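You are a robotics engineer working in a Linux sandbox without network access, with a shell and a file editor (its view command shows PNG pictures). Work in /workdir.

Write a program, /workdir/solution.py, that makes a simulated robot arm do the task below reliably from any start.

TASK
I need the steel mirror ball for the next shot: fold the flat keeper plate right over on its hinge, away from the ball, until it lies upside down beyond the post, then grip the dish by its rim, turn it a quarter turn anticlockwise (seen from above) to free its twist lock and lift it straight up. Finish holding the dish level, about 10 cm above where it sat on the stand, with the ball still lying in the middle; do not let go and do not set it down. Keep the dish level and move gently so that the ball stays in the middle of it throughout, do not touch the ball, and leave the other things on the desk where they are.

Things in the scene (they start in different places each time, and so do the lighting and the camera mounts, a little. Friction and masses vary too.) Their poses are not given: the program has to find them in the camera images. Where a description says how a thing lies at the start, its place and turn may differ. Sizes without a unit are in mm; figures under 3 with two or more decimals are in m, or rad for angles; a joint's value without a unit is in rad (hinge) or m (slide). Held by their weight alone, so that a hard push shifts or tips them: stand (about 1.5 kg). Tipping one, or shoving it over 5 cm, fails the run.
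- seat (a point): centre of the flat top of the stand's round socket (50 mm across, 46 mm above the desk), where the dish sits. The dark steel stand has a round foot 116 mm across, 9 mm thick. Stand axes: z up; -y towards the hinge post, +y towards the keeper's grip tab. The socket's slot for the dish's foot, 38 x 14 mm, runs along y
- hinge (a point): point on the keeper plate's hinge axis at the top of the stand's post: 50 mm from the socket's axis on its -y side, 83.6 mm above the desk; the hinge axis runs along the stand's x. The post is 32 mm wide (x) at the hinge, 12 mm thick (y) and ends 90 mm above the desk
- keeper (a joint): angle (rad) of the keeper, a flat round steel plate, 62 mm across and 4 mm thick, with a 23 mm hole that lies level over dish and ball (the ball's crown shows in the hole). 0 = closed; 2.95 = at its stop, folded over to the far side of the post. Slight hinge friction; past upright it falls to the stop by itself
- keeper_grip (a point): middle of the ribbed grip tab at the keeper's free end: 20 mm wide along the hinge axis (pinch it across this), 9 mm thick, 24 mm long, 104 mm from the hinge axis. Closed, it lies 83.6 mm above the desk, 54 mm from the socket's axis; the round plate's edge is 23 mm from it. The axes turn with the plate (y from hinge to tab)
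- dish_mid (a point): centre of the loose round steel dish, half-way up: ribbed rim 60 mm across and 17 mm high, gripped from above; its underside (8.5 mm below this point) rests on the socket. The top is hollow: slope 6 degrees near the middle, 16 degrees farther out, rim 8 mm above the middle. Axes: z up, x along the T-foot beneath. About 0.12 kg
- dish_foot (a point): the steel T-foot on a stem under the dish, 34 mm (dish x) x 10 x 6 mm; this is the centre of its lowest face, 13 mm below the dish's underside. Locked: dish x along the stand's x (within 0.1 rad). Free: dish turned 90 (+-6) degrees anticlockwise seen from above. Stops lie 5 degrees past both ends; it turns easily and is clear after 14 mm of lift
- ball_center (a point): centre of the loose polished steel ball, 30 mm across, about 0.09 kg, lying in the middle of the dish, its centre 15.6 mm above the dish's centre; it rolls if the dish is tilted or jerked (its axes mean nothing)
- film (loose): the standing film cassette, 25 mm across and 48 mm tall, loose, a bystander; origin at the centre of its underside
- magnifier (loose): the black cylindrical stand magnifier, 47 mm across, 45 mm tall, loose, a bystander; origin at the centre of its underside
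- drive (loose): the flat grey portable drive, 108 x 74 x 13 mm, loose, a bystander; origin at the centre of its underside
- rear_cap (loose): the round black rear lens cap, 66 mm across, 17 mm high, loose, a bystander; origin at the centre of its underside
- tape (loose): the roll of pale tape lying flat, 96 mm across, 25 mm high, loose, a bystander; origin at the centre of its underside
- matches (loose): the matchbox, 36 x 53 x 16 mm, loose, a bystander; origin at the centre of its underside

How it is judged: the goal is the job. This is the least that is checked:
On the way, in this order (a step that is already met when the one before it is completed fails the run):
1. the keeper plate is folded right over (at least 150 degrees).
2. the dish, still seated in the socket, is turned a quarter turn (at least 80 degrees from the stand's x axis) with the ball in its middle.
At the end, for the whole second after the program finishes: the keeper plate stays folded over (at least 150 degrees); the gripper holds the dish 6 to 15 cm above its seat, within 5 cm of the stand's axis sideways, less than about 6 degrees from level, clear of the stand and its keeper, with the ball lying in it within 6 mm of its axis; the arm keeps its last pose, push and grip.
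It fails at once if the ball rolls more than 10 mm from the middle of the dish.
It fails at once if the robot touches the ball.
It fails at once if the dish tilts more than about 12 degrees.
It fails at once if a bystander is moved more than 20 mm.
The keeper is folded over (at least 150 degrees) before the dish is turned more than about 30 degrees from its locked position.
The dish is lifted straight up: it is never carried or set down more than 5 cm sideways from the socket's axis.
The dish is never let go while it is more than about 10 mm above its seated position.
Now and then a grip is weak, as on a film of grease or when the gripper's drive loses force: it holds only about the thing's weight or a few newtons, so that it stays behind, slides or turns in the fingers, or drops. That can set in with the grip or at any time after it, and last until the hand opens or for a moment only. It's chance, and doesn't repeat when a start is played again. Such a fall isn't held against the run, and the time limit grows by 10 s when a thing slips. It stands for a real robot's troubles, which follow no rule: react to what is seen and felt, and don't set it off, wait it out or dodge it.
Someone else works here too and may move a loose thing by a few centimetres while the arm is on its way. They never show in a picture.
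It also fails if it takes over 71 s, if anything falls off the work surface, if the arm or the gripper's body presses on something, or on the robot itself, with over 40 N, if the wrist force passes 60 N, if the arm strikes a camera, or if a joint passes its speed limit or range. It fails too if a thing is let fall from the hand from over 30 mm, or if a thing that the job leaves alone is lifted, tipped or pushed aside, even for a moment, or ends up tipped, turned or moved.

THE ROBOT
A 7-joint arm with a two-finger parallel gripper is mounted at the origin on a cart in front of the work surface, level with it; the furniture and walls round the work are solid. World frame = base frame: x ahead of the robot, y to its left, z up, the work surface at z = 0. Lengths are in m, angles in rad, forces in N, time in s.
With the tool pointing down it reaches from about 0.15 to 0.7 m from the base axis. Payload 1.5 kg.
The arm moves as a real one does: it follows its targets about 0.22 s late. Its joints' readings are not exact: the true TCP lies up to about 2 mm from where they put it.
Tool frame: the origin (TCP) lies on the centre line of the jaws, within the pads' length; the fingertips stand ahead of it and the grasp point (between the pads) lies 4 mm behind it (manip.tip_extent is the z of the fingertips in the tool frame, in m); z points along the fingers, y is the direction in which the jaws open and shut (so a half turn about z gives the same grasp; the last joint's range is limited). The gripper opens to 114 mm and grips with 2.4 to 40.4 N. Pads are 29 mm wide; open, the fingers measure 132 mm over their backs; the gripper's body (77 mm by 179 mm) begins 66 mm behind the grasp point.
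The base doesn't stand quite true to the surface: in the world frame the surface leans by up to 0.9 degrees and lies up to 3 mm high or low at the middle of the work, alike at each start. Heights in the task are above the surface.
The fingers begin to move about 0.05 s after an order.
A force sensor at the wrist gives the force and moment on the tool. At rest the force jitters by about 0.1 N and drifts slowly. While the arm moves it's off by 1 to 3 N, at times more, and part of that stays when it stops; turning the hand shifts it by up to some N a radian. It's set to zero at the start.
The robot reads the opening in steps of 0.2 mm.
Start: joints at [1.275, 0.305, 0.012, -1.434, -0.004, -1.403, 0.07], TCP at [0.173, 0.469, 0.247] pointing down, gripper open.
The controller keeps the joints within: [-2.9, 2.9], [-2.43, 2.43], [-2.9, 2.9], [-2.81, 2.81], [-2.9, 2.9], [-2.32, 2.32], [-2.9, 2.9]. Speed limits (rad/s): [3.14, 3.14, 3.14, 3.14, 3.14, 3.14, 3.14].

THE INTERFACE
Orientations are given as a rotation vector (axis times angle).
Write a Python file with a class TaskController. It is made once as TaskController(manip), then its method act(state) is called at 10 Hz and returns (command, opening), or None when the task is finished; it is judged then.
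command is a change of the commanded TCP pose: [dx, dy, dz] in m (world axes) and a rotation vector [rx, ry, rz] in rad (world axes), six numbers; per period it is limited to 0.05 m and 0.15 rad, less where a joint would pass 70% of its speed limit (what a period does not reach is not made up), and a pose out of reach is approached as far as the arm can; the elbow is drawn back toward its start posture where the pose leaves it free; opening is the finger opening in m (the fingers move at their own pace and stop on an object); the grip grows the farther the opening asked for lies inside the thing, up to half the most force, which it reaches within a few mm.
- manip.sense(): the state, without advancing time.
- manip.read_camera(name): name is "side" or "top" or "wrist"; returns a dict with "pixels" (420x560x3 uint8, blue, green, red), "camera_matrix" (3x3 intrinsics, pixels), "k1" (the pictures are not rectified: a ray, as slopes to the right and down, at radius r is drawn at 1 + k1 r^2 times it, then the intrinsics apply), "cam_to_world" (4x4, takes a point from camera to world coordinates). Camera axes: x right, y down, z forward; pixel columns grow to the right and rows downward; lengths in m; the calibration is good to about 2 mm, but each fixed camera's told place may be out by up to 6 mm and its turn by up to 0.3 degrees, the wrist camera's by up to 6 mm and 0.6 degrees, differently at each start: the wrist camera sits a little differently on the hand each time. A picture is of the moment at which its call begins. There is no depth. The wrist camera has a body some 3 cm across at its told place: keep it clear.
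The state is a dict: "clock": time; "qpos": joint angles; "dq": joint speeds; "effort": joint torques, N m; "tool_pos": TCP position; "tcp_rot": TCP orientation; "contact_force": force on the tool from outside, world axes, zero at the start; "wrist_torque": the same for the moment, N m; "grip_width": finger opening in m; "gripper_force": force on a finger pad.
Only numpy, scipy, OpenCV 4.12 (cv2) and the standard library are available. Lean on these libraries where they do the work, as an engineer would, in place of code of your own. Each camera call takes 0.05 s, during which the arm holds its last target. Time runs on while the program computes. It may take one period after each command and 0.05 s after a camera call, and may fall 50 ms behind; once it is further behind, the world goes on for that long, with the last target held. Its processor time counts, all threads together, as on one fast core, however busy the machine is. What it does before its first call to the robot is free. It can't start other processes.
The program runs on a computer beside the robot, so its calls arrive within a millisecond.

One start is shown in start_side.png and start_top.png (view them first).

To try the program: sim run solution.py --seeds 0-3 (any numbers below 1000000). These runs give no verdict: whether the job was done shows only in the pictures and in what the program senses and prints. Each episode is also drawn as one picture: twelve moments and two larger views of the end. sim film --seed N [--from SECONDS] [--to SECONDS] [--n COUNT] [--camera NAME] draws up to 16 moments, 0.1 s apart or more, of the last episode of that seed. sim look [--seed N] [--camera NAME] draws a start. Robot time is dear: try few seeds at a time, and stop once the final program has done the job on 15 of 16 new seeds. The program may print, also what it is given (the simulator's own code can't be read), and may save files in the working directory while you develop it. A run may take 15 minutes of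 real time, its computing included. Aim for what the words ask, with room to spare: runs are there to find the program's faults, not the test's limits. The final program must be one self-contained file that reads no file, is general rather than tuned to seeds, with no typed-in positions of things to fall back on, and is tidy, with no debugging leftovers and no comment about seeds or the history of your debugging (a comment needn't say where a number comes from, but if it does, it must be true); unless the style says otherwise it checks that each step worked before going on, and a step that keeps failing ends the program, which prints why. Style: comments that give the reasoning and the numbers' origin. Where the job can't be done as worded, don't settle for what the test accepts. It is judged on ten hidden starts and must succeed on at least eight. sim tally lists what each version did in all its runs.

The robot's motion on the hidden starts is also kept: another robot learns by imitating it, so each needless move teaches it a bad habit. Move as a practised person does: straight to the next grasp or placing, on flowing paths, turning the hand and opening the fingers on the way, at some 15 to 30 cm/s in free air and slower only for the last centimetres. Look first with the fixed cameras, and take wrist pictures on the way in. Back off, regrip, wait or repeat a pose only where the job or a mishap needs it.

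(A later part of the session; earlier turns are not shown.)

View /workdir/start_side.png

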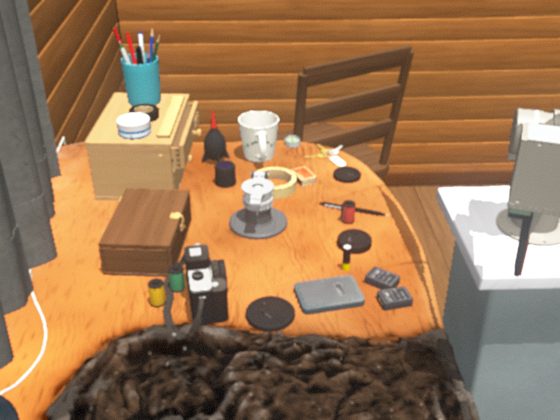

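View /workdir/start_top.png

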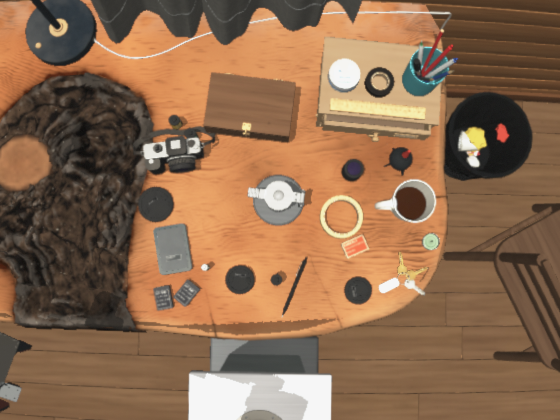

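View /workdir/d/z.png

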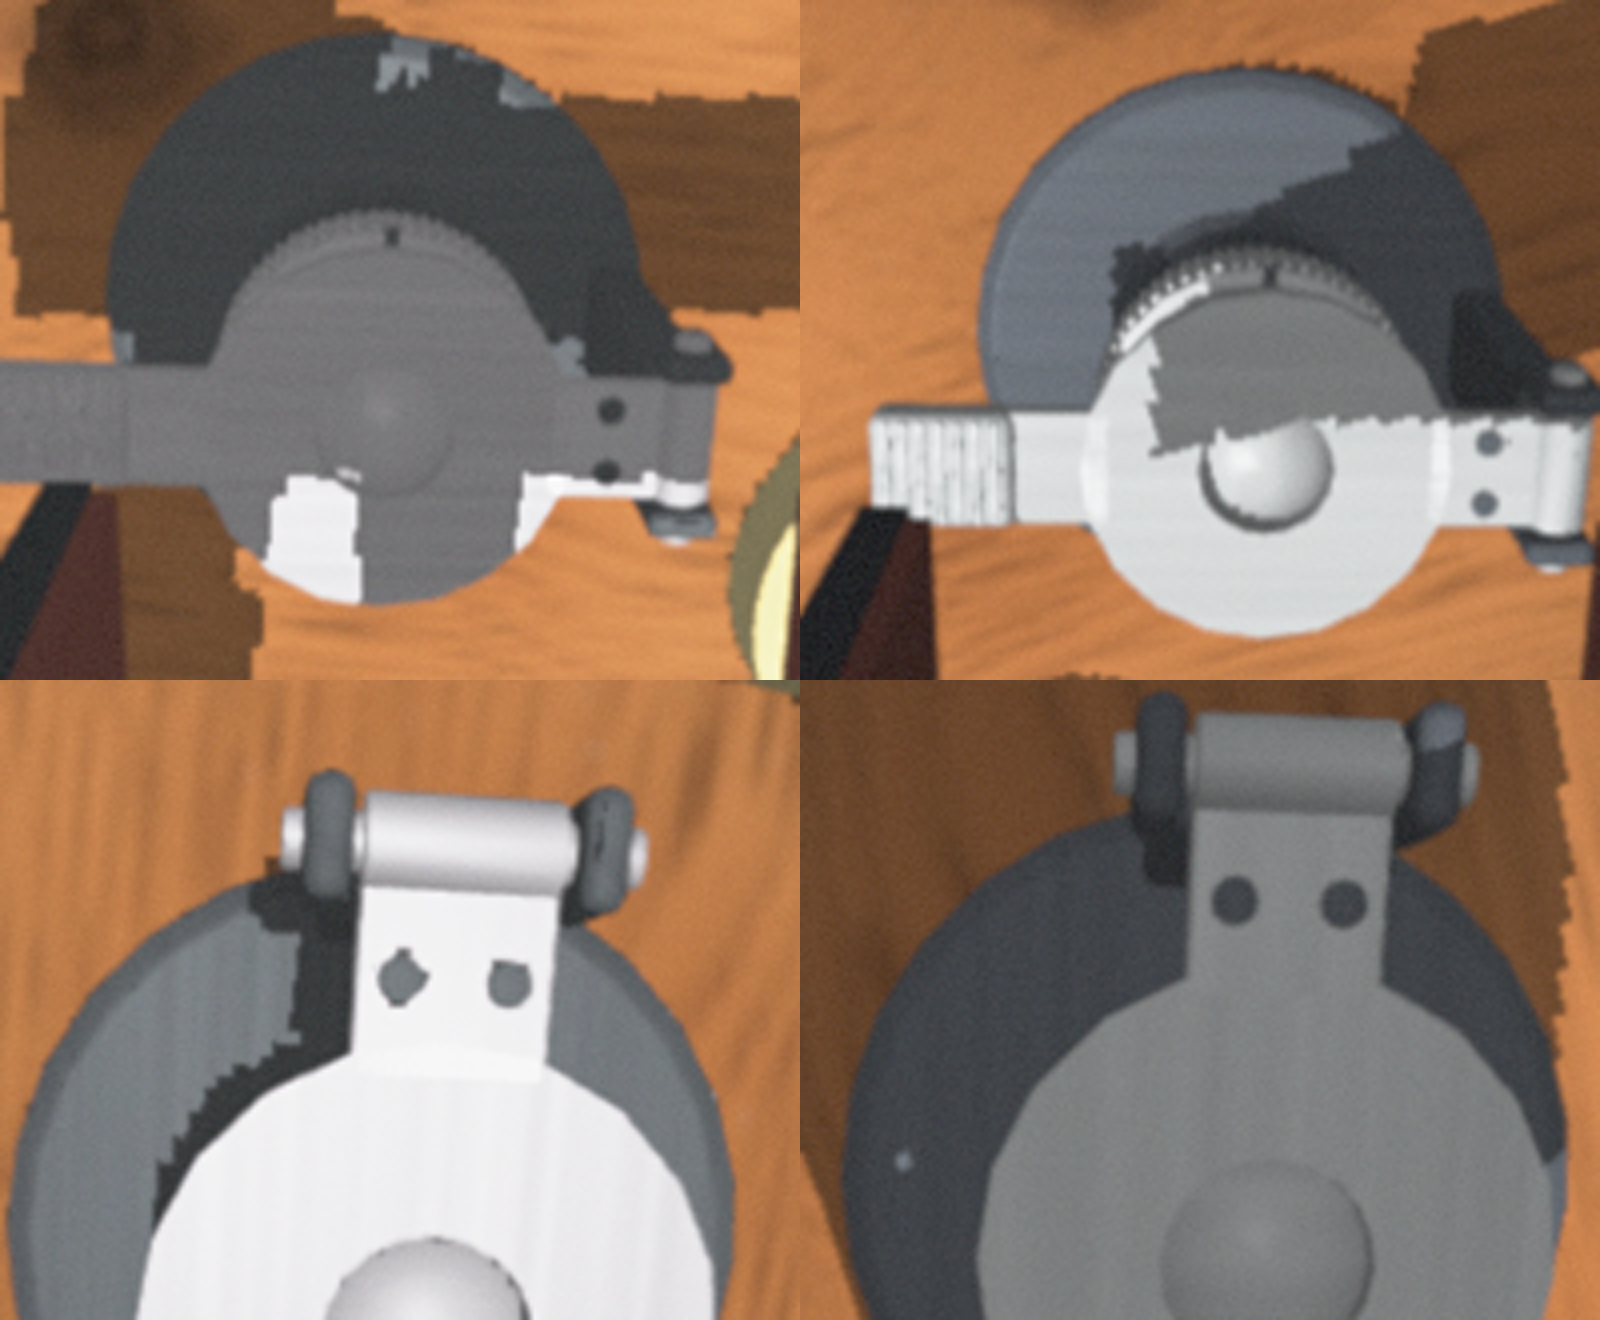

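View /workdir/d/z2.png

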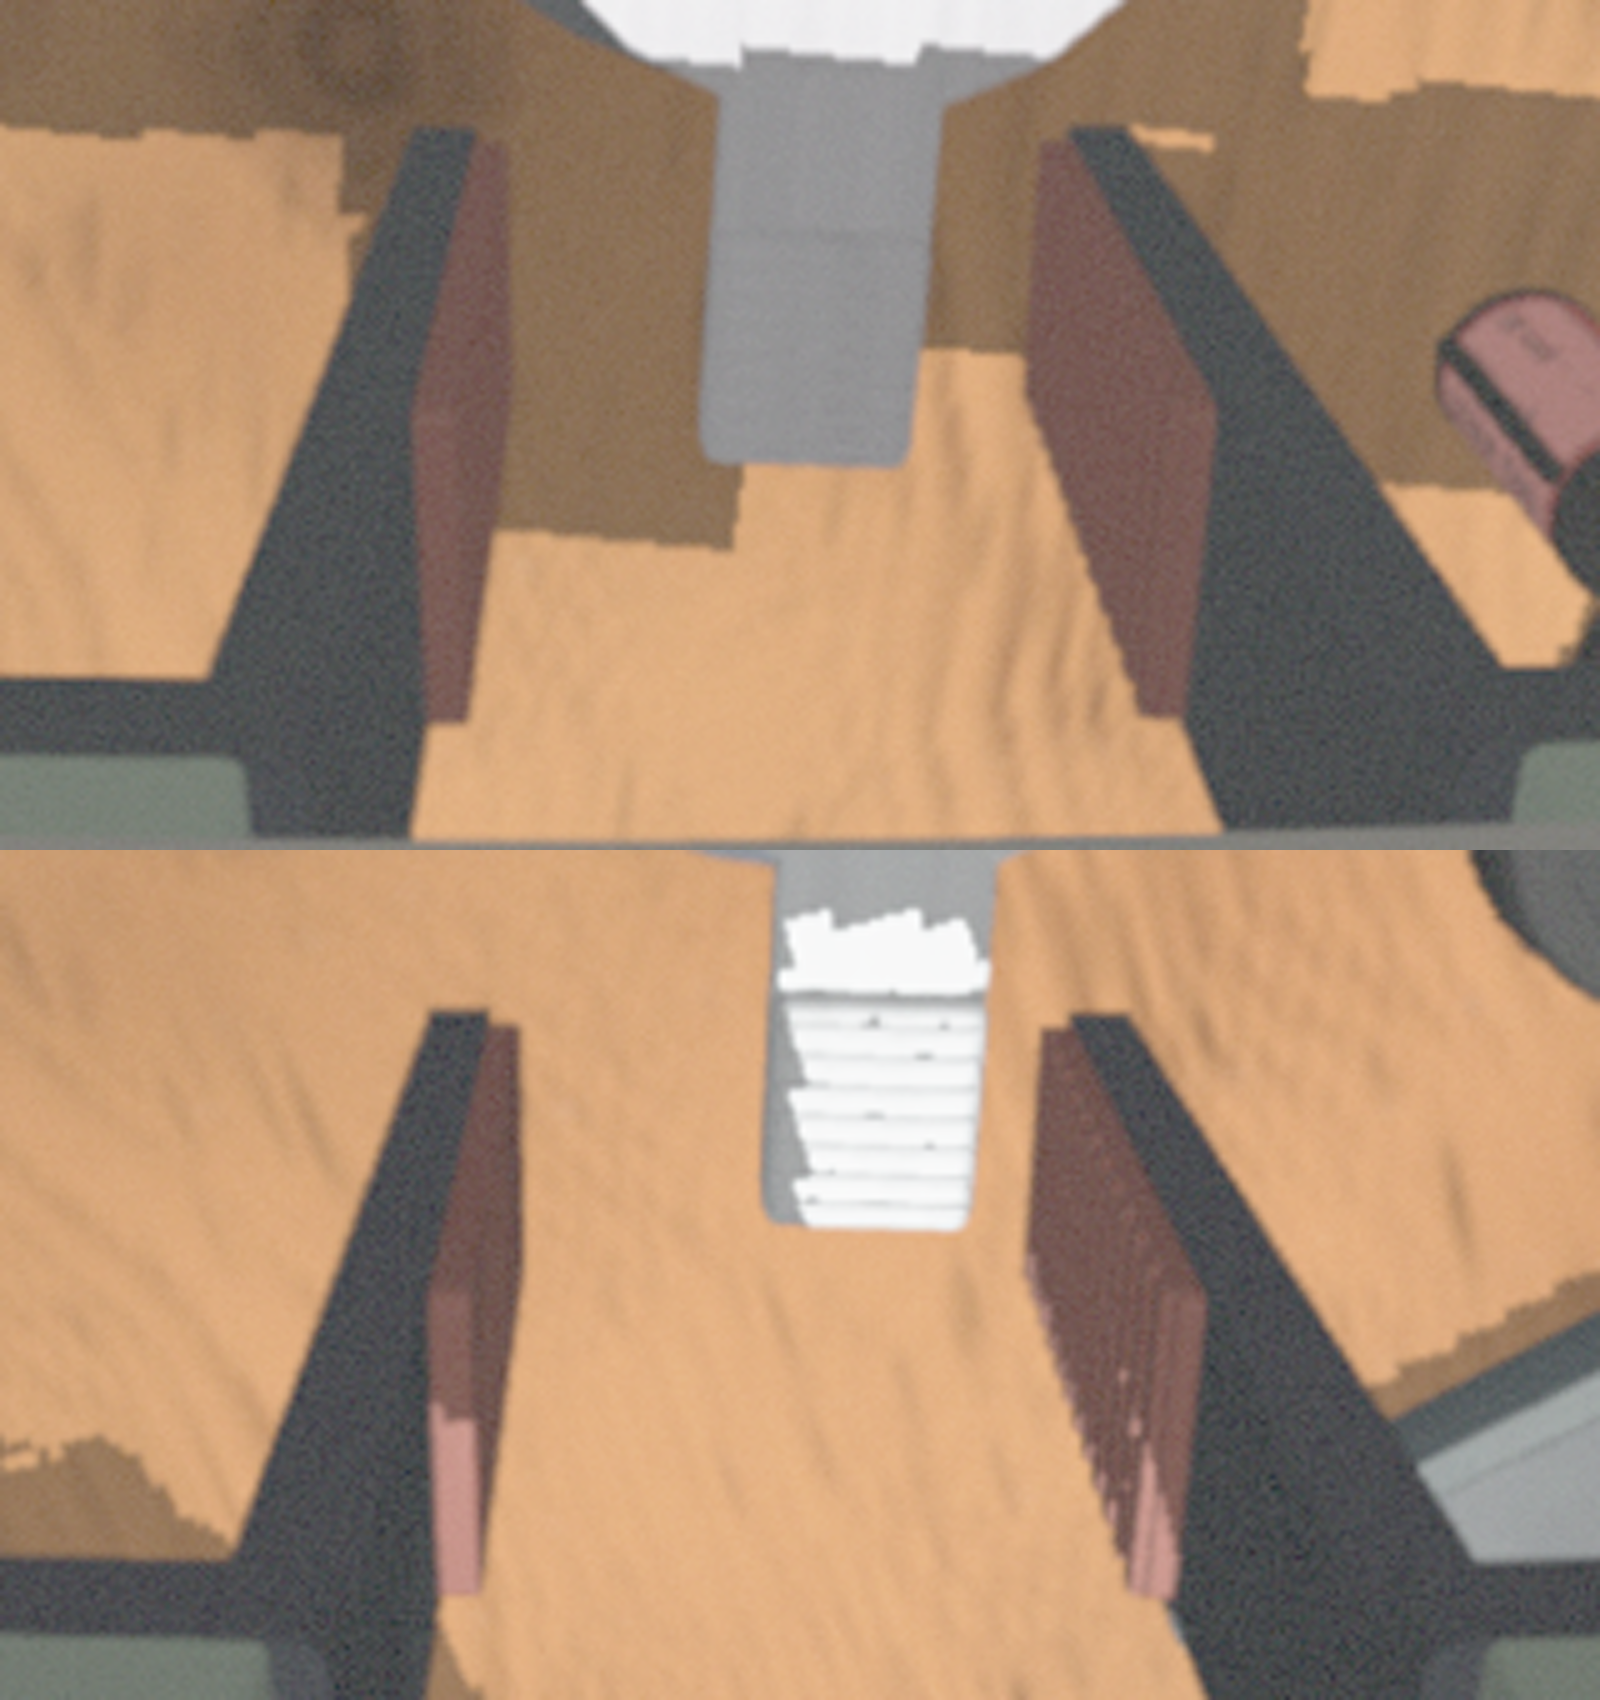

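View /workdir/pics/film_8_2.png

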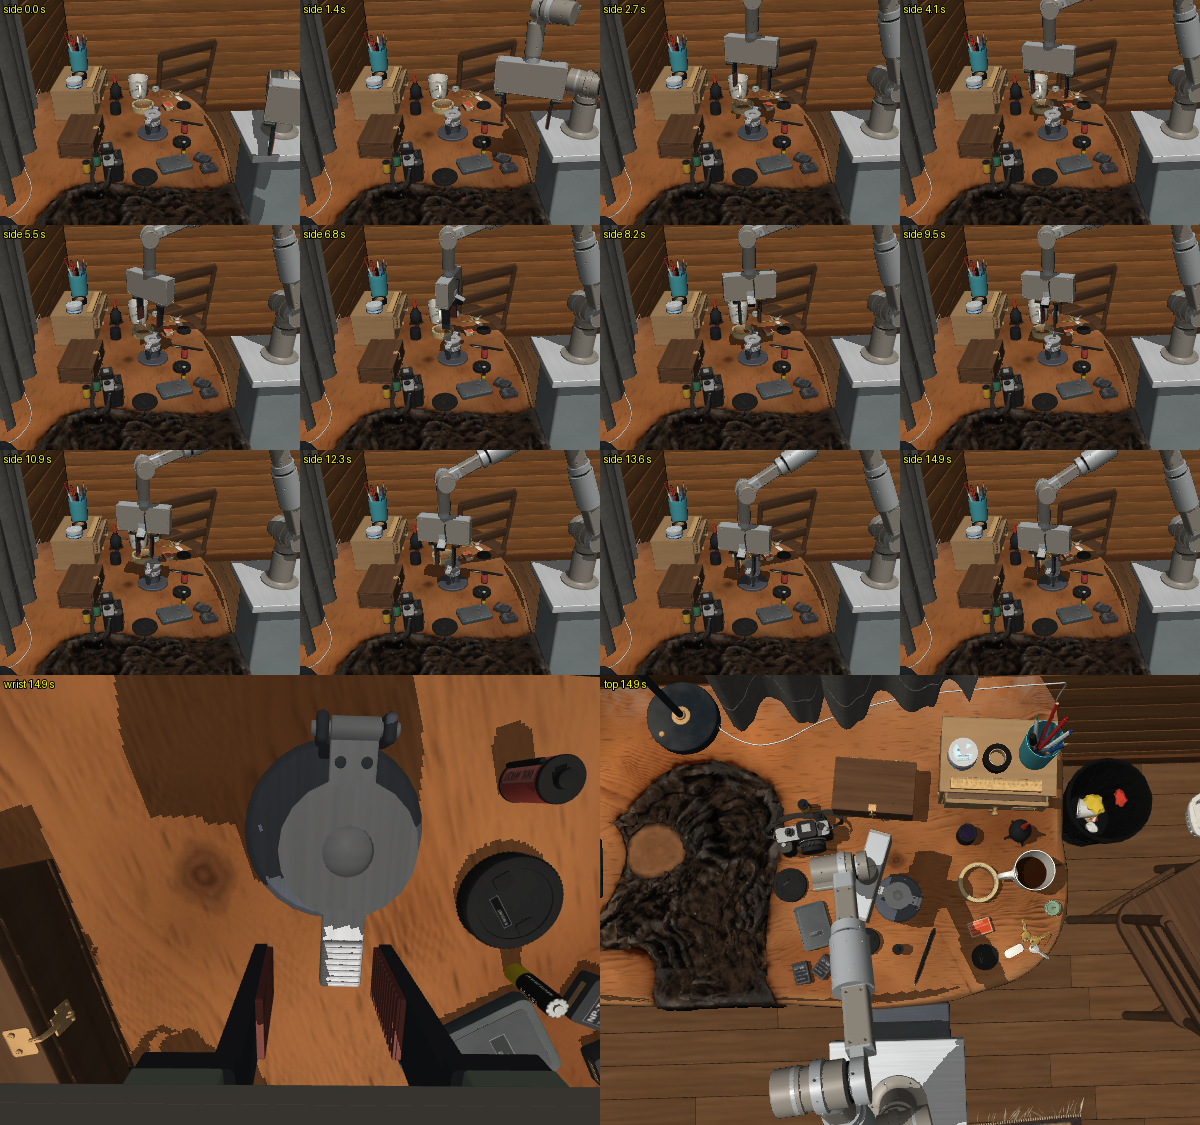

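```bash
cd /workdir; cat > lag.py <<'E'
import pickle,numpy as np
from scipy.optimize import least_squares
pics,log=pickle.load(open('d/hov1.pkl','rb'))
t=np.array([l[0]['clock'] for l in log]);u=np.array([l[1] for l in log]);y=np.array([l[0]['tool_pos'] for l in log])
print(t[:5])
tt=np.arange(0,t[-1],.002)
from scipy.signal import lfilter
t0=t.copy();t0[0]=.15
kt=np.ravel(np.c_[t0,t0+.0999]);ku=np.stack([np.vstack([u[:1],u[:-1]]),u],1).reshape(-1,3)
def f(p,n):
    U=np.stack([np.interp(tt-p[0],kt,ku[:,i]) for i in range(3)],1)-u[0]
    for T in p[1:1+n]:
        a=np.exp(-.002/abs(T));U=lfilter([1-a],[1,-a],U,axis=0)
    e=np.stack([np.interp(t,tt,U[:,i]) for i in range(3)],1)+u[0]-y
    return (e-np.median(e,0))[5:].ravel()*1e3
for n in(0,1,2):
    r=least_squares(f,[.05,.1,.05][:n+1],args=(n,),diff_step=1e-2);print(r.x,r.fun.reshape(-1,3).std(0),abs(r.fun).max())
E
python3 lag.py
cat > vis.py <<'E'
from collections import namedtuple

import cv2
import numpy as np
from scipy.optimize import least_squares
from scipy.spatial.transform import Rotation

MM = 1e-3
DEG = np.pi / 180

# ---------------------------------------------------------------- geometry
# Sizes are those of the task sheet unless marked as measured.
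HINGE = np.array([0, -50, 83.6]) * MM     # stand frame
TAB_RADIUS = 104 * MM                     # hinge axis to the middle of the tab
TAB_WIDTH = 20 * MM
KEEPER_STOP = 2.95
SEAT = 46 * MM
DISH_RADIUS = 30 * MM
DISH_HEIGHT = 17 * MM

Prism = namedtuple("Prism", "points normals low high")


def disc(radius, low, high, y=0.0, count=60):
    """Upright cylinder (sizes in mm) as outline points with outward normals."""
    angle = np.linspace(0, 2 * np.pi, count, endpoint=False)
    normals = np.c_[np.cos(angle), np.sin(angle), np.zeros(count)]
    return Prism((normals * radius + [0, y, 0]) * MM, normals, low * MM, high * MM)


def box(xs, ys, low, high, step=3.0):
    """Upright box (sizes in mm) as outline points with outward normals."""
    corners = np.array([[xs[0], ys[0], 0], [xs[1], ys[0], 0], [xs[1], ys[1], 0], [xs[0], ys[1], 0]], float)
    points, normals = [], []
    for a, b in zip(corners, np.roll(corners, -1, axis=0)):
        length = np.linalg.norm(b - a)
        side = np.linspace(a, b, int(length / step) + 2)
        points.append(side)
        normals.append(np.tile(np.cross(b - a, [0, 0, 1]) / length, (len(side), 1)))
    return Prism(np.vstack(points) * MM, np.vstack(normals), low * MM, high * MM)


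def pose(position=(0, 0, 0), rotvec=(0, 0, 0)):
    T = np.eye(4)
    T[:3, :3] = cv2.Rodrigues(np.asarray(rotvec, float))[0]
    T[:3, 3] = position
    return T


def transform(T, points):
    return points @ T[:3, :3].T + T[:3, 3]


def project(picture, points):
    """Pixels of points given in camera axes."""
    slopes = points[..., :2] / np.maximum(points[..., 2:], 0.02)
    r2 = np.minimum((slopes ** 2).sum(-1, keepdims=True), 1.5)    # no fold-back outside the view
    K = picture["camera_matrix"]
    return slopes * (1 + picture["k1"] * r2) * np.diag(K)[:2] + K[:2, 2]


def sample(image, pixels):
    return cv2.remap(image, pixels.astype(np.float32), None, cv2.INTER_LINEAR, borderMode=cv2.BORDER_REPLICATE)


def channels(picture):
    """Log brightness, and a warmth that is high on wood and near 0 on steel, in sun or shade."""
    blue, green, red = cv2.split(picture["pixels"].astype(np.float32))
    total = blue + green + red + 15
    return np.log(total), (red - blue) / total
E
cat > fing.py <<'E'
import pickle
from vis import *
from scipy.optimize import least_squares
# hand-read finger features in picture g, back-projected with the told mount
for k,pts in enumerate([dict(tipLo=(416,128),tipLi=(476,128),tipRi=(1070,127),tipRo=(1128,127),baseL=(208,678),baseR=(1500,666),padL=(510,142),padR=(1042,142),padLtop=(415,405),padRtop=(1216,400)),
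   dict(tipLo=(430,162),tipLi=(488,162),tipRi=(1071,165),tipRo=(1130,165),baseL=(232,708),baseR=(1474,710),padL=(519,177),padR=(1043,179),padLtop=(428,440),padRtop=(1205,445))]):
    t,n,s,c=[p for p in pickle.load(open(f'd/hov{k}.pkl','rb'))[0] if p[:2]==('g','wrist')][0]
    T=np.linalg.inv(pose(s['tool_pos'],s['tcp_rot']))@c['cam_to_world']
    for nm,(u,v) in pts.items():
        uv=np.array([[[(u+.5)/5-.5+150,(v+.5)/5-.5+230]]]); r=cv2.undistortPoints(uv,c['camera_matrix'],np.array([c['k1'],0,0,0]))[0,0]
        d=T[:3,:3]@np.r_[r,1]; print(k,nm,((T[:3,3]+d*(.0145-T[0,3])/d[0])*1e3).round(1),((T[:3,3]+d*(.008-T[2,3])/d[2])*1e3).round(1))
E
python3 fing.py
```

```text
[0.   0.25 0.35 0.45 0.55]
[0.2143622] [1.56015122 0.69354768 1.04539591] 4.537660809612321
[0.11066664 0.10458162] [1.28915562 0.80469605 0.92451674] 3.4644554255597386
[0.06281276 0.07748451 0.07577541] [1.2749205  0.83116993 0.91185028] 3.5896298681696606
0 tipLo [ 14.5 -33.5   4.1] [ 12.9 -34.1   8. ]
0 tipLi [ 14.5 -27.9   4.2] [ 12.9 -28.3   8. ]
0 tipRi [14.5 27.6  4.4] [13.  28.5  8. ]
0 tipRo [14.5 33.1  4.4] [13.  34.1  8. ]
0 baseL [ 14.5 -35.3 -73.2] [-50.6 -58.9   8. ]
0 baseR [ 14.5  35.4 -72.7] [-49.8  79.7   8. ]
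0 padL [ 14.5 -24.5   0.9] [ 11.5 -25.1   8. ]
0 padR [14.5 24.3  0.9] [11.5 25.9  8. ]
0 padLtop [ 14.5 -27.6 -44.9] [-17.2 -35.3   8. ]
0 padRtop [ 14.5  27.5 -44.4] [-16.8  45.4   8. ]
1 tipLo [ 14.5 -31.3  -3.7] [  9.3 -32.9   8. ]
1 tipLi [ 14.5 -26.1  -3.7] [  9.4 -27.3   8. ]
1 tipRi [14.5 25.9 -4.4] [ 9.1 28.8  8. ]
1 tipRo [14.5 31.2 -4.4] [ 9.  34.6  8. ]
1 baseL [ 14.5 -33.5 -75.6] [-54.5 -56.6   8. ]
1 baseR [ 14.5  32.5 -76.2] [-55.6  77.6   8. ]
1 padL [ 14.5 -23.1  -6.9] [  7.8 -24.3   8. ]
1 padR [14.5 22.8 -7.4] [ 7.6 26.2  8. ]
1 padLtop [ 14.5 -26.1 -49.3] [-21.2 -34.2   8. ]
1 padRtop [ 14.5  25.2 -50.1] [-22.   44.8   8. ]
```

```bash
cd /workdir; cat > vis2.py <<'E'
from vis import *

DESK, DARK, BRIGHT, HAND = range(4)       # what a pixel shows

# (frame, shape, material, whether its outline is fitted), from the lowest part to the highest.
PARTS = [
    ("stand", disc(58, 0, 8, count=90), DARK, True),
    ("stand", disc(25, 9, 46), DARK, False),
    ("stand", box((-18, 18), (-56, -44), 9, 90), HAND, False),
    ("dish", disc(30, 0, 17), BRIGHT, True),
    ("dish", disc(15, 15, 36), BRIGHT, False),
    ("keeper", box((-10, 10), (-5, 10), -5, 5), BRIGHT, False),
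    ("keeper", box((-10, 10), (8, 92), -2, 2), BRIGHT, True),
    ("keeper", disc(31, -2, 2, y=50), BRIGHT, True),
    ("keeper", box((-10, 10), (92, 116), -4.5, 4.5, step=2), BRIGHT, True),
    ("left", box((-15.5, 15.5), (0, 10), -70, 8), HAND, False),
    ("right", box((-15.5, 15.5), (-10, 0), -70, 8), HAND, False),
    ("tool", box((-38.5, 26), (-90, 90), -80, -70, step=10), HAND, False),
]
STAND, YAW, LEAN, KEEPER, DISH, MOUNT, AIM = (
    slice(0, 3), 3, slice(4, 6), 6, slice(7, 10), slice(10, 13), slice(13, 16))
FING = dict(xt=15., yt=9., xb=15., yb=10.5)

def frames(x, view):
    stand = pose(x[STAND], np.r_[x[LEAN], 0]) @ pose(rotvec=(0, 0, x[YAW]))
    return {"stand": stand,
            "keeper": stand @ pose(HINGE, (x[KEEPER], 0, 0)),
            "dish": stand @ pose(x[DISH] + [0, 0, SEAT]),
            "tool": view.tool,
            "left": view.tool @ pose((0, view.width / 2, 0)),
            "right": view.tool @ pose((0, -view.width / 2, 0))}

class View:
    def __init__(self, picture, state, on_hand):
        self.picture, self.on_hand = picture, on_hand
        self.tool = pose(state["tool_pos"], state["tcp_rot"])
        self.width = state["grip_width"]
        self.light, self.warmth = channels(picture)

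    def to_camera(self, x):
        """Transforms from each part's frame to the camera's."""
        camera = self.picture["cam_to_world"]
        if self.on_hand:
            camera = camera @ pose(x[MOUNT], x[AIM])
        inverse = np.linalg.inv(camera)
        return {name: inverse @ T for name, T in frames(x, self).items()}

    def labels(self, to_camera):
        labels = np.full(self.light.shape, DESK, np.uint8)
        for frame, shape, material, _ in PARTS:
            corners = np.vstack([shape.points + [0, 0, shape.low], shape.points + [0, 0, shape.high]])
            pixels = project(self.picture, transform(to_camera[frame], corners))
            cv2.fillConvexPoly(labels, cv2.convexHull(np.rint(pixels).astype(np.int32)), material)
        return cv2.copyMakeBorder(labels[2:-2, 2:-2], 2, 2, 2, 2, cv2.BORDER_CONSTANT, value=HAND)

    def edges(self, x):
        to_camera = self.to_camera(x)
        labels = self.labels(to_camera)
        def label_at(pixels):
            return cv2.remap(labels, pixels[None].astype(np.float32), None, cv2.INTER_NEAREST, borderMode=cv2.BORDER_REPLICATE)[0]
        found = []
        outlines = []
        for frame, shape, material, fitted in PARTS:
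            if fitted:
                eye = np.linalg.inv(to_camera[frame])[:3, 3]
                side_seen = ((eye - shape.points) * shape.normals).sum(1) > 0
                heights = np.where(side_seen == (eye[2] > shape.high), shape.low, shape.high)
                points = shape.points + heights[:, None] * [0, 0, 1]
                outlines.append((frame, material, points, shape.normals, np.cross([0, 0, 1], shape.normals)))
        if self.on_hand:
            for frame, s in (("left", 1), ("right", -1)):
                f = FING
                tip, base = np.array([f['xt'], s * f['yt'], 8]) * MM, np.array([f['xb'], s * f['yb'], -70]) * MM
                back = tip + np.linspace(.05, .85, 20)[:, None] * (base - tip)
                end = tip - np.linspace(1.5, 4.5, 6)[:, None] * [0, s * MM, 0]
                outlines.append((frame, HAND, back, np.array([0, s, 0]), (base-tip)/.078))
                outlines.append((frame, HAND, end, np.array([0, 0, 1]), np.array([0, 1, 0])))
        for frame, material, points, outward, along in outlines:
            pixels, beside, ahead = (project(self.picture, transform(to_camera[frame], points + MM * step))
                                     for step in (0, outward, along))
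            normals = (ahead - pixels)[:, ::-1] * [1, -1]
            normals *= np.sign(((beside - pixels) * normals).sum(1))[:, None] / np.linalg.norm(normals, axis=1)[:, None]
            behind = label_at(pixels + 3 * normals)
            if material == HAND:
                behind = label_at(pixels + 6 * normals)
                usable = behind == DESK
                cue = np.full(len(points), 2)
            else:
                usable = (label_at(pixels - 2 * normals) == material) & (behind < material) & (behind == label_at(pixels + 5 * normals))
                cue = np.where(behind == DESK, 0, 1)
            found.append((np.full(len(points), frame)[usable], points[usable], pixels[usable], normals[usable], cue[usable]))
        return [np.concatenate(column) for column in zip(*found)]

    def contrast(self, pixels, normals, cue):
        """pixels: n x m x 2"""
        step = 1.0 * normals[:, None]
        light = sample(self.light, pixels + step) - sample(self.light, pixels - step)
        warmth = sample(self.warmth, pixels + step) - sample(self.warmth, pixels - step)
        return np.choose(cue[:, None], [warmth / .08, -light / .15, light / .3])

    def match(self, x, reach):
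        frame, points, pixels, normals, cue = self.edges(x)
        offsets = np.arange(-reach, reach + .1, .5)
        c = self.contrast(pixels[:, None] + offsets[:, None] * normals[:, None], normals, cue)
        ...
E
cat > vis2_tail.py <<'E'
E
python3 - <<'E'
s=open('vis2.py').read()
s=s[:s.index("        c = self.contrast(pixels[:, None] + offsets")]+'''        line = pixels[:, None] + offsets[:, None] * normals[:, None]
        c = cv2.GaussianBlur(self.contrast(line, normals, cue), (5, 1), 1.0)
        peak = (c[:, 1:-1] >= c[:, :-2]) & (c[:, 1:-1] > c[:, 2:]) & (c[:, 1:-1] > 1)
        merit = np.where(peak, np.minimum(c[:, 1:-1], 2) * np.exp(-(offsets[1:-1] / reach) ** 2), 0)
        best = merit.argmax(1) + 1
        a, b, d = (c[np.arange(len(c)), best + k] for k in (-1, 0, 1))
        shift = offsets[best] + .25 * (a - d) / np.minimum(a - 2 * b + d, -1e-6)
        ok = peak.any(1)
        return frame, points, pixels + np.where(ok, shift, 0)[:, None] * normals, normals, ok

    def errors(self, x, frame, points, pixels, normals):
        seen = np.empty_like(points)
        for name, T in self.to_camera(x).items():
            seen[frame == name] = transform(T, points[frame == name])
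        return ((project(self.picture, seen) - pixels) * normals).sum(1)
'''
open('vis2.py','w').write(s)
E
cat > cal.py <<'E'
import pickle,time,lib0
from vis2 import *
import vis2
np.set_printoptions(precision=2,suppress=True,linewidth=200)
def draw(v,x,reach=4):
    im=cv2.resize(v.picture['pixels'],None,fx=3,fy=3,interpolation=cv2.INTER_CUBIC)
    f,p,px,n,ok=v.match(x,reach); e=v.errors(x,f,p,px,n)
    for q,nn,ee,o in zip(px,n,e,ok):
        a=(q+ee*nn)*3+1; cv2.circle(im,tuple(np.rint(a).astype(int)),2,(0,255,0) if o and abs(ee)<.7 else ((0,255,255) if o and ee>0 else (255,255,0) if o else (0,0,255)),-1)
    return im
if __name__=='__main__':
  for k in (0,1):
    pics,_=pickle.load(open(f'd/hov{k}.pkl','rb'))
    _,X,Y,a=lib0.coarse(pics[0][3])
    V=[View(c,s,True) for t,n,s,c in pics[3:] if n=='wrist']
    x0=np.zeros(16);x0[:2]=X,Y;x0[3]=a;x=x0.copy()
    sig=np.r_[.02,.02,.003,.1,.01,.01,1e-4,[1e-4]*3,[.004]*3,[.007]*3]
    for reach in (16,16,12,8,5,3,3):
        M=[v.match(x,reach) for v in V]
        def res(z):
            return np.r_[np.concatenate([v.errors(x0+z*sig,*[c[m[4]] for c in m[:4]]) for v,m in zip(V,M)]),z]
        r=least_squares(res,(x-x0)/sig,loss='soft_l1',f_scale=reach/6,max_nfev=10);x=x0+r.x*sig
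    print(x*1e3)
    for v,m in zip(V,M):
        e=v.errors(x,*m[:4]); print({n:(int((m[0]==n).sum()),int((m[4]&(m[0]==n)).sum()),round(float(np.median(e[m[4]&(m[0]==n)])),2),round(float(e[m[4]&(m[0]==n)].std()),2)) for n in ('stand','keeper','dish','left','right') if (m[4]&(m[0]==n)).any()})
    cv2.imwrite(f'd/o{k}.png',np.vstack([np.hstack([draw(V[i],x)[60:1200,400:1300] for i in ii]) for ii in((2,6),)]))
E
python3 cal.py
```

View /workdir/d/o0.png

```text
[527.18 -71.14  -2.87  74.6    6.08   5.55   0.01   0.04  -0.17   0.02   0.13  -2.46   2.71  -3.65   2.12   7.37]
{'stand': (63, 63, 0.41, 0.29), 'keeper': (80, 77, -0.32, 0.61), 'dish': (17, 15, -0.14, 0.8), 'left': (24, 24, 0.33, 0.37), 'right': (24, 17, -0.19, 0.35)}
{'stand': (60, 60, 0.29, 0.39), 'keeper': (80, 78, -0.31, 0.75), 'dish': (19, 14, -0.11, 0.38), 'left': (24, 24, 0.37, 0.4), 'right': (24, 22, -0.42, 0.36)}
{'stand': (43, 43, 0.35, 0.33), 'keeper': (76, 71, -0.31, 0.93), 'dish': (26, 26, 0.38, 0.81), 'left': (24, 24, 0.56, 0.43), 'right': (17, 17, 0.06, 0.43)}
{'stand': (58, 58, 0.46, 0.27), 'keeper': (73, 69, -0.24, 0.73), 'dish': (20, 19, 0.31, 0.9), 'left': (24, 24, 0.06, 0.38), 'right': (24, 12, 0.13, 0.3)}
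{'stand': (70, 70, 0.59, 0.37), 'keeper': (102, 100, -0.46, 0.6), 'dish': (14, 9, -1.21, 0.59), 'left': (23, 20, 0.27, 0.39), 'right': (23, 23, 0.69, 0.55)}
{'stand': (59, 59, 0.56, 0.37), 'keeper': (103, 101, -0.44, 0.67), 'dish': (10, 9, -0.78, 0.67), 'left': (24, 22, 0.01, 0.3), 'right': (24, 15, 0.3, 0.69)}
{'stand': (52, 52, 0.61, 0.39), 'keeper': (91, 89, -0.45, 0.79), 'dish': (9, 7, -0.82, 0.31), 'left': (24, 22, -0.0, 0.34), 'right': (24, 12, 0.22, 0.58)}
[ 485.54  -12.38   -2.6  5967.3     3.98    5.22    0.01    0.22   -1.02    0.01    0.33   -6.61   -1.74   -6.08   -5.12    0.61]
{'stand': (62, 62, 0.25, 0.49), 'keeper': (81, 79, -0.19, 0.77), 'dish': (21, 19, -0.23, 0.67), 'left': (24, 15, 0.15, 0.4), 'right': (24, 19, -0.66, 0.52)}
{'stand': (60, 60, 0.2, 0.52), 'keeper': (77, 77, -0.42, 0.82), 'dish': (20, 19, -0.32, 0.76), 'left': (24, 16, 0.19, 0.25), 'right': (24, 18, -0.82, 0.61)}
{'stand': (43, 43, 0.3, 0.29), 'keeper': (75, 69, -0.54, 1.1), 'dish': (25, 24, 0.78, 1.01), 'left': (24, 23, 0.26, 0.51), 'right': (19, 18, 0.27, 0.49)}
{'stand': (57, 57, 0.53, 0.29), 'keeper': (89, 87, -0.54, 0.66), 'dish': (20, 11, 1.94, 1.97), 'left': (24, 23, 0.29, 0.36), 'right': (24, 24, 0.28, 0.49)}
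{'stand': (69, 69, 0.56, 0.4), 'keeper': (103, 76, -0.18, 0.55), 'dish': (14, 10, -0.62, 0.63), 'left': (24, 23, 0.27, 0.39), 'right': (24, 24, 0.81, 0.54)}
{'stand': (59, 59, 0.62, 0.39), 'keeper': (102, 77, -0.03, 0.64), 'dish': (12, 10, -0.74, 0.71), 'left': (24, 23, 0.28, 0.36), 'right': (24, 24, 0.46, 0.53)}
{'stand': (55, 55, 0.51, 0.53), 'keeper': (101, 88, 0.03, 0.93), 'dish': (11, 9, -1.32, 0.64), 'left': (24, 24, 0.27, 0.34), 'right': (24, 24, 0.45, 0.48)}
```

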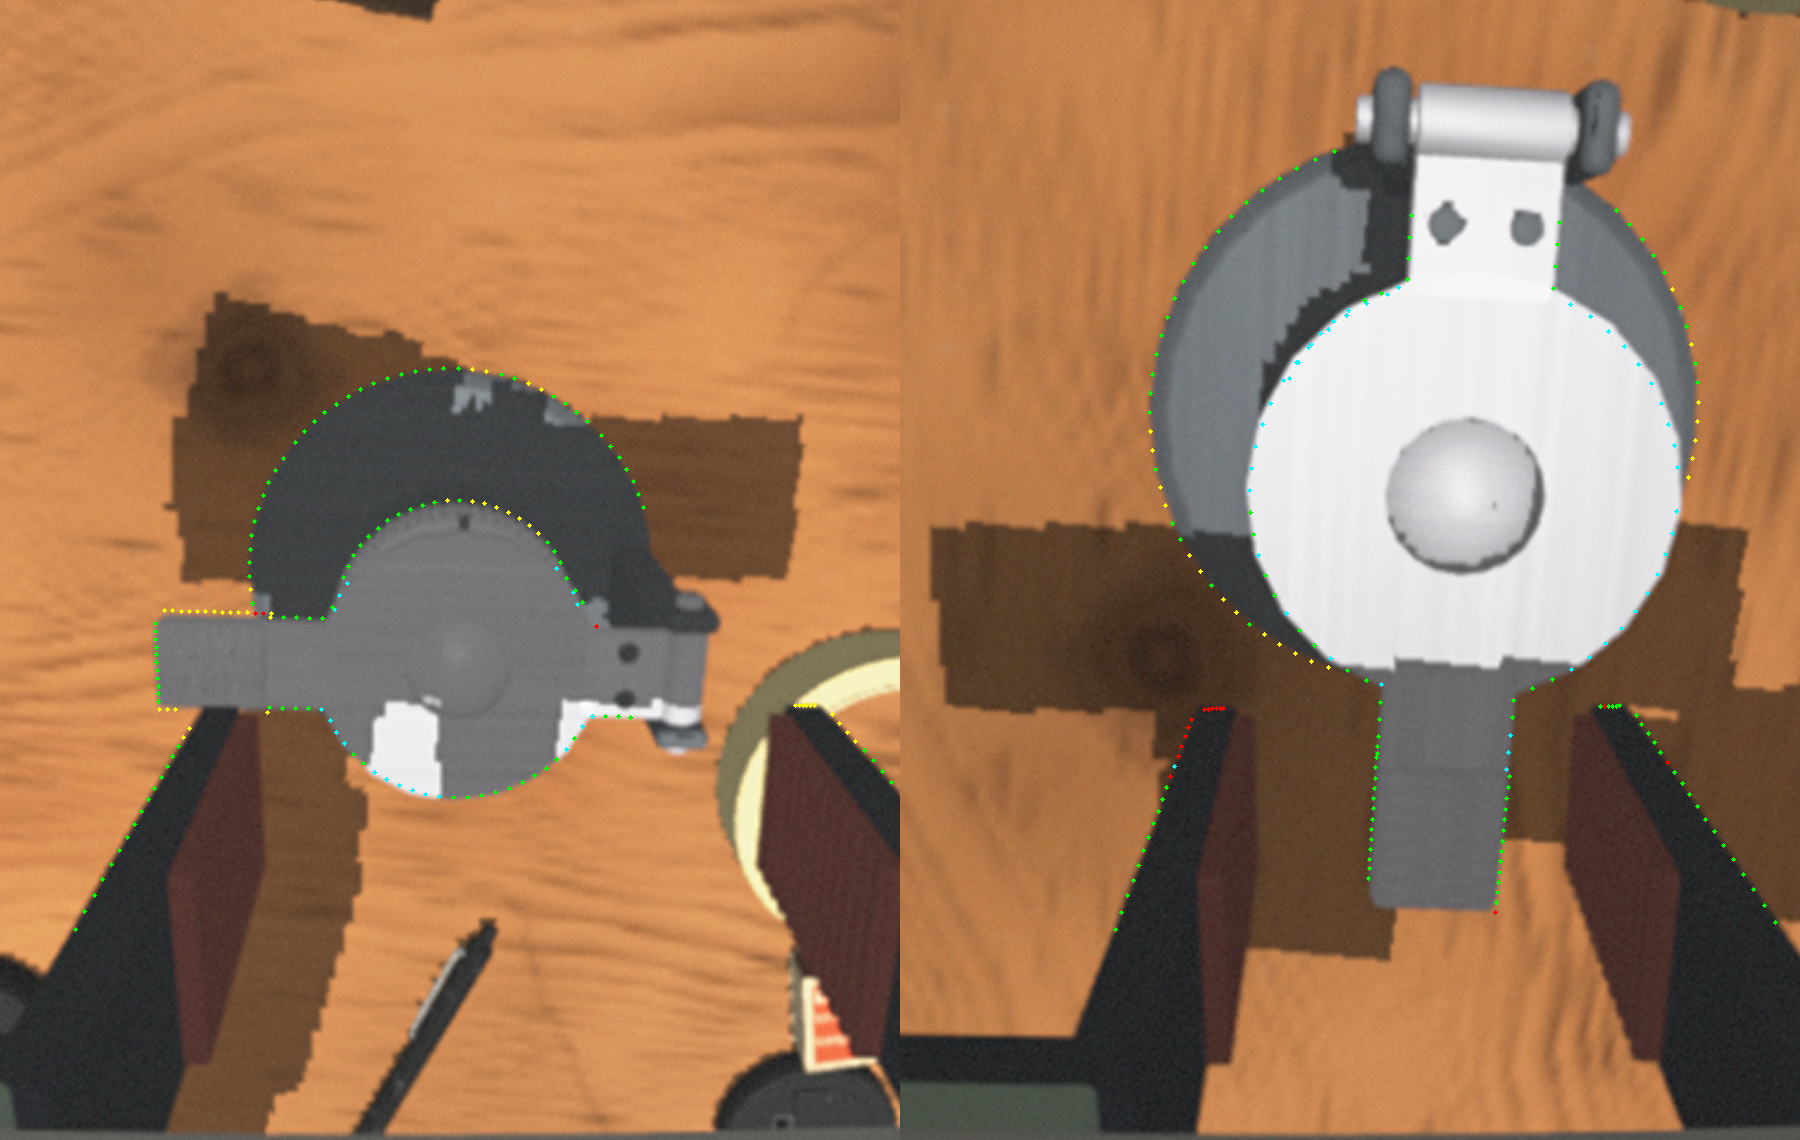

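```bash
cd /workdir; python3 - <<'E'
s=open('vis2.py').read()
s=s.replace("cue = np.full(len(points), 2)","cue = np.full(len(points), 0)").replace(", light / .3]","]")
a=s.index("        a, b, d = (c[");b=s.index("        ok = peak")
s=s[:a]+'''        around = offsets[best, None] + np.linspace(-2.25, 2.25, 10)
        colour = sample(self.picture["pixels"], pixels[:, None] + around[..., None] * normals[:, None]).astype(float)
        colour -= colour[:, :1]
        blend = (colour * colour[:, -1:]).sum(2) / ((colour[:, -1:] ** 2).sum(2) + 1)
        shift = around[:, -1] - np.trapezoid(np.clip(blend, 0, 1), dx=.5)
'''+s[b:]
open('vis2.py','w').write(s)
E
cat > cal2.py <<'E'
from cal import *
S=[]
for k in (0,1):
    pics,_=pickle.load(open(f'd/hov{k}.pkl','rb'))
    _,X,Y,a=lib0.coarse(pics[0][3])
    x0=np.zeros(16);x0[:2]=X,Y;x0[3]=a
    S.append((x0,[View(c,s,True) for t,n,s,c in pics[3:] if n=='wrist']))
sig=np.r_[.02,.02,.003,.1,.01,.01,1e-2,.001,.001,1e-4,[.004]*3,[.007]*3]
z=np.zeros(32+5)
def adj(m,g):
    f,p,px,n,ok=m;p=p.copy()
    for nm,s in(('left',1),('right',-1)):
        i=f==nm;u=(.008-p[i,2])/.078
        p[i,0]+=(g[0]*(1-u)+g[1]*u)*MM;p[i,1]+=s*(g[2]*(1-u)+g[3]*u)*MM
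    i=f=='stand';p[i,:2]*=1+g[4]/58
    return f[ok],p[ok],px[ok],n[ok]
for reach in (16,16,12,8,5,3,3):
    M=[[v.match(x0+z[16*k:16*k+16]*sig,reach) for v in V] for k,(x0,V) in enumerate(S)]
    def res(z):
        return np.r_[np.concatenate([v.errors(x0+z[16*k:16*k+16]*sig,*adj(m,z[32:])) for k,(x0,V) in enumerate(S) for v,m in zip(V,M[k])]),z[:32],z[32:]*.1]
    r=least_squares(res,z,loss='soft_l1',f_scale=reach/6,max_nfev=10);z=r.x
print(z[32:])
for k,(x0,V) in enumerate(S):
    x=x0+z[16*k:16*k+16]*sig;print(x*1e3)
    for v,m in zip(V,M[k]):
        m=adj(m,z[32:]);e=v.errors(x,*m); print({n:(int((m[0]==n).sum()),round(float(np.median(e[(m[0]==n)])),2),round(float(e[(m[0]==n)].std()),2)) for n in ('stand','keeper','dish','left','right') if (m[0]==n).any()})
    cv2.imwrite(f'd/o{k}.png',np.vstack([np.hstack([draw(V[i],x)[60:1200,400:1300] for i in ii]) for ii in((2,6),)]))
E
python3 cal2.py
```

View /workdir/d/o1.png

```text
[-0.42  0.   -0.56 -0.12 -0.65]
[527.36 -71.09  -1.27  76.34   6.96   4.38  -5.18  -0.43  -0.24   0.05   0.1   -1.6    3.06  -2.3    2.57   6.49]
{'stand': (64, -0.0, 0.21), 'keeper': (78, 0.02, 0.59), 'dish': (15, 0.17, 0.77), 'left': (23, 0.36, 0.13), 'right': (18, -0.16, 0.12)}
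{'stand': (60, -0.13, 0.34), 'keeper': (78, 0.12, 0.47), 'dish': (16, 0.19, 0.97), 'left': (23, 0.38, 0.12), 'right': (22, -0.18, 0.11)}
{'stand': (43, -0.01, 0.28), 'keeper': (69, 0.03, 0.83), 'dish': (26, 0.4, 0.73), 'left': (18, 0.13, 0.21), 'right': (16, 0.01, 0.1)}
{'stand': (58, 0.06, 0.4), 'keeper': (69, -0.08, 0.59), 'dish': (20, 0.69, 0.99), 'left': (24, -0.17, 0.3), 'right': (24, -0.15, 0.22)}
{'stand': (70, 0.05, 0.28), 'keeper': (100, -0.05, 0.46), 'dish': (10, -0.68, 0.78), 'left': (23, -0.27, 0.16), 'right': (23, 0.04, 0.12)}
{'stand': (58, 0.11, 0.37), 'keeper': (100, 0.09, 0.46), 'dish': (9, -0.07, 0.83), 'left': (24, -0.07, 0.2), 'right': (24, -0.01, 0.21)}
{'stand': (52, 0.19, 0.39), 'keeper': (88, 0.11, 0.42), 'dish': (8, -0.1, 0.77), 'left': (24, -0.24, 0.29), 'right': (24, -0.12, 0.25)}
[ 485.84  -12.19   -1.24 5967.13    6.03    2.45   -7.51   -0.2    -1.25    0.03    0.43   -5.82   -1.     -5.05   -5.35    0.18]
{'stand': (62, -0.13, 0.37), 'keeper': (78, 0.27, 0.54), 'dish': (20, 0.19, 0.93), 'left': (14, 0.19, 0.12), 'right': (23, -0.3, 0.7)}
{'stand': (60, -0.21, 0.46), 'keeper': (77, 0.18, 0.47), 'dish': (18, 0.33, 0.78), 'left': (17, 0.19, 0.49), 'right': (22, -0.41, 0.79)}
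{'stand': (44, -0.15, 0.34), 'keeper': (66, -0.17, 0.97), 'dish': (24, 0.94, 0.96), 'left': (24, 0.24, 0.82), 'right': (16, 0.06, 0.18)}
{'stand': (55, 0.04, 0.6), 'keeper': (89, 0.01, 0.78), 'dish': (11, 0.04, 1.76), 'left': (22, 0.01, 0.16), 'right': (24, 0.04, 0.25)}
{'stand': (69, -0.03, 0.31), 'keeper': (76, 0.2, 0.63), 'dish': (10, 0.1, 0.72), 'left': (20, -0.07, 0.18), 'right': (23, 0.14, 0.15)}
{'stand': (61, 0.09, 0.28), 'keeper': (77, 0.28, 0.74), 'dish': (10, 0.32, 0.85), 'left': (21, 0.07, 0.19), 'right': (23, 0.21, 0.27)}
{'stand': (55, 0.08, 0.38), 'keeper': (91, 0.21, 0.56), 'dish': (9, -0.44, 0.71), 'left': (24, 0.06, 0.16), 'right': (24, 0.14, 0.23)}
```

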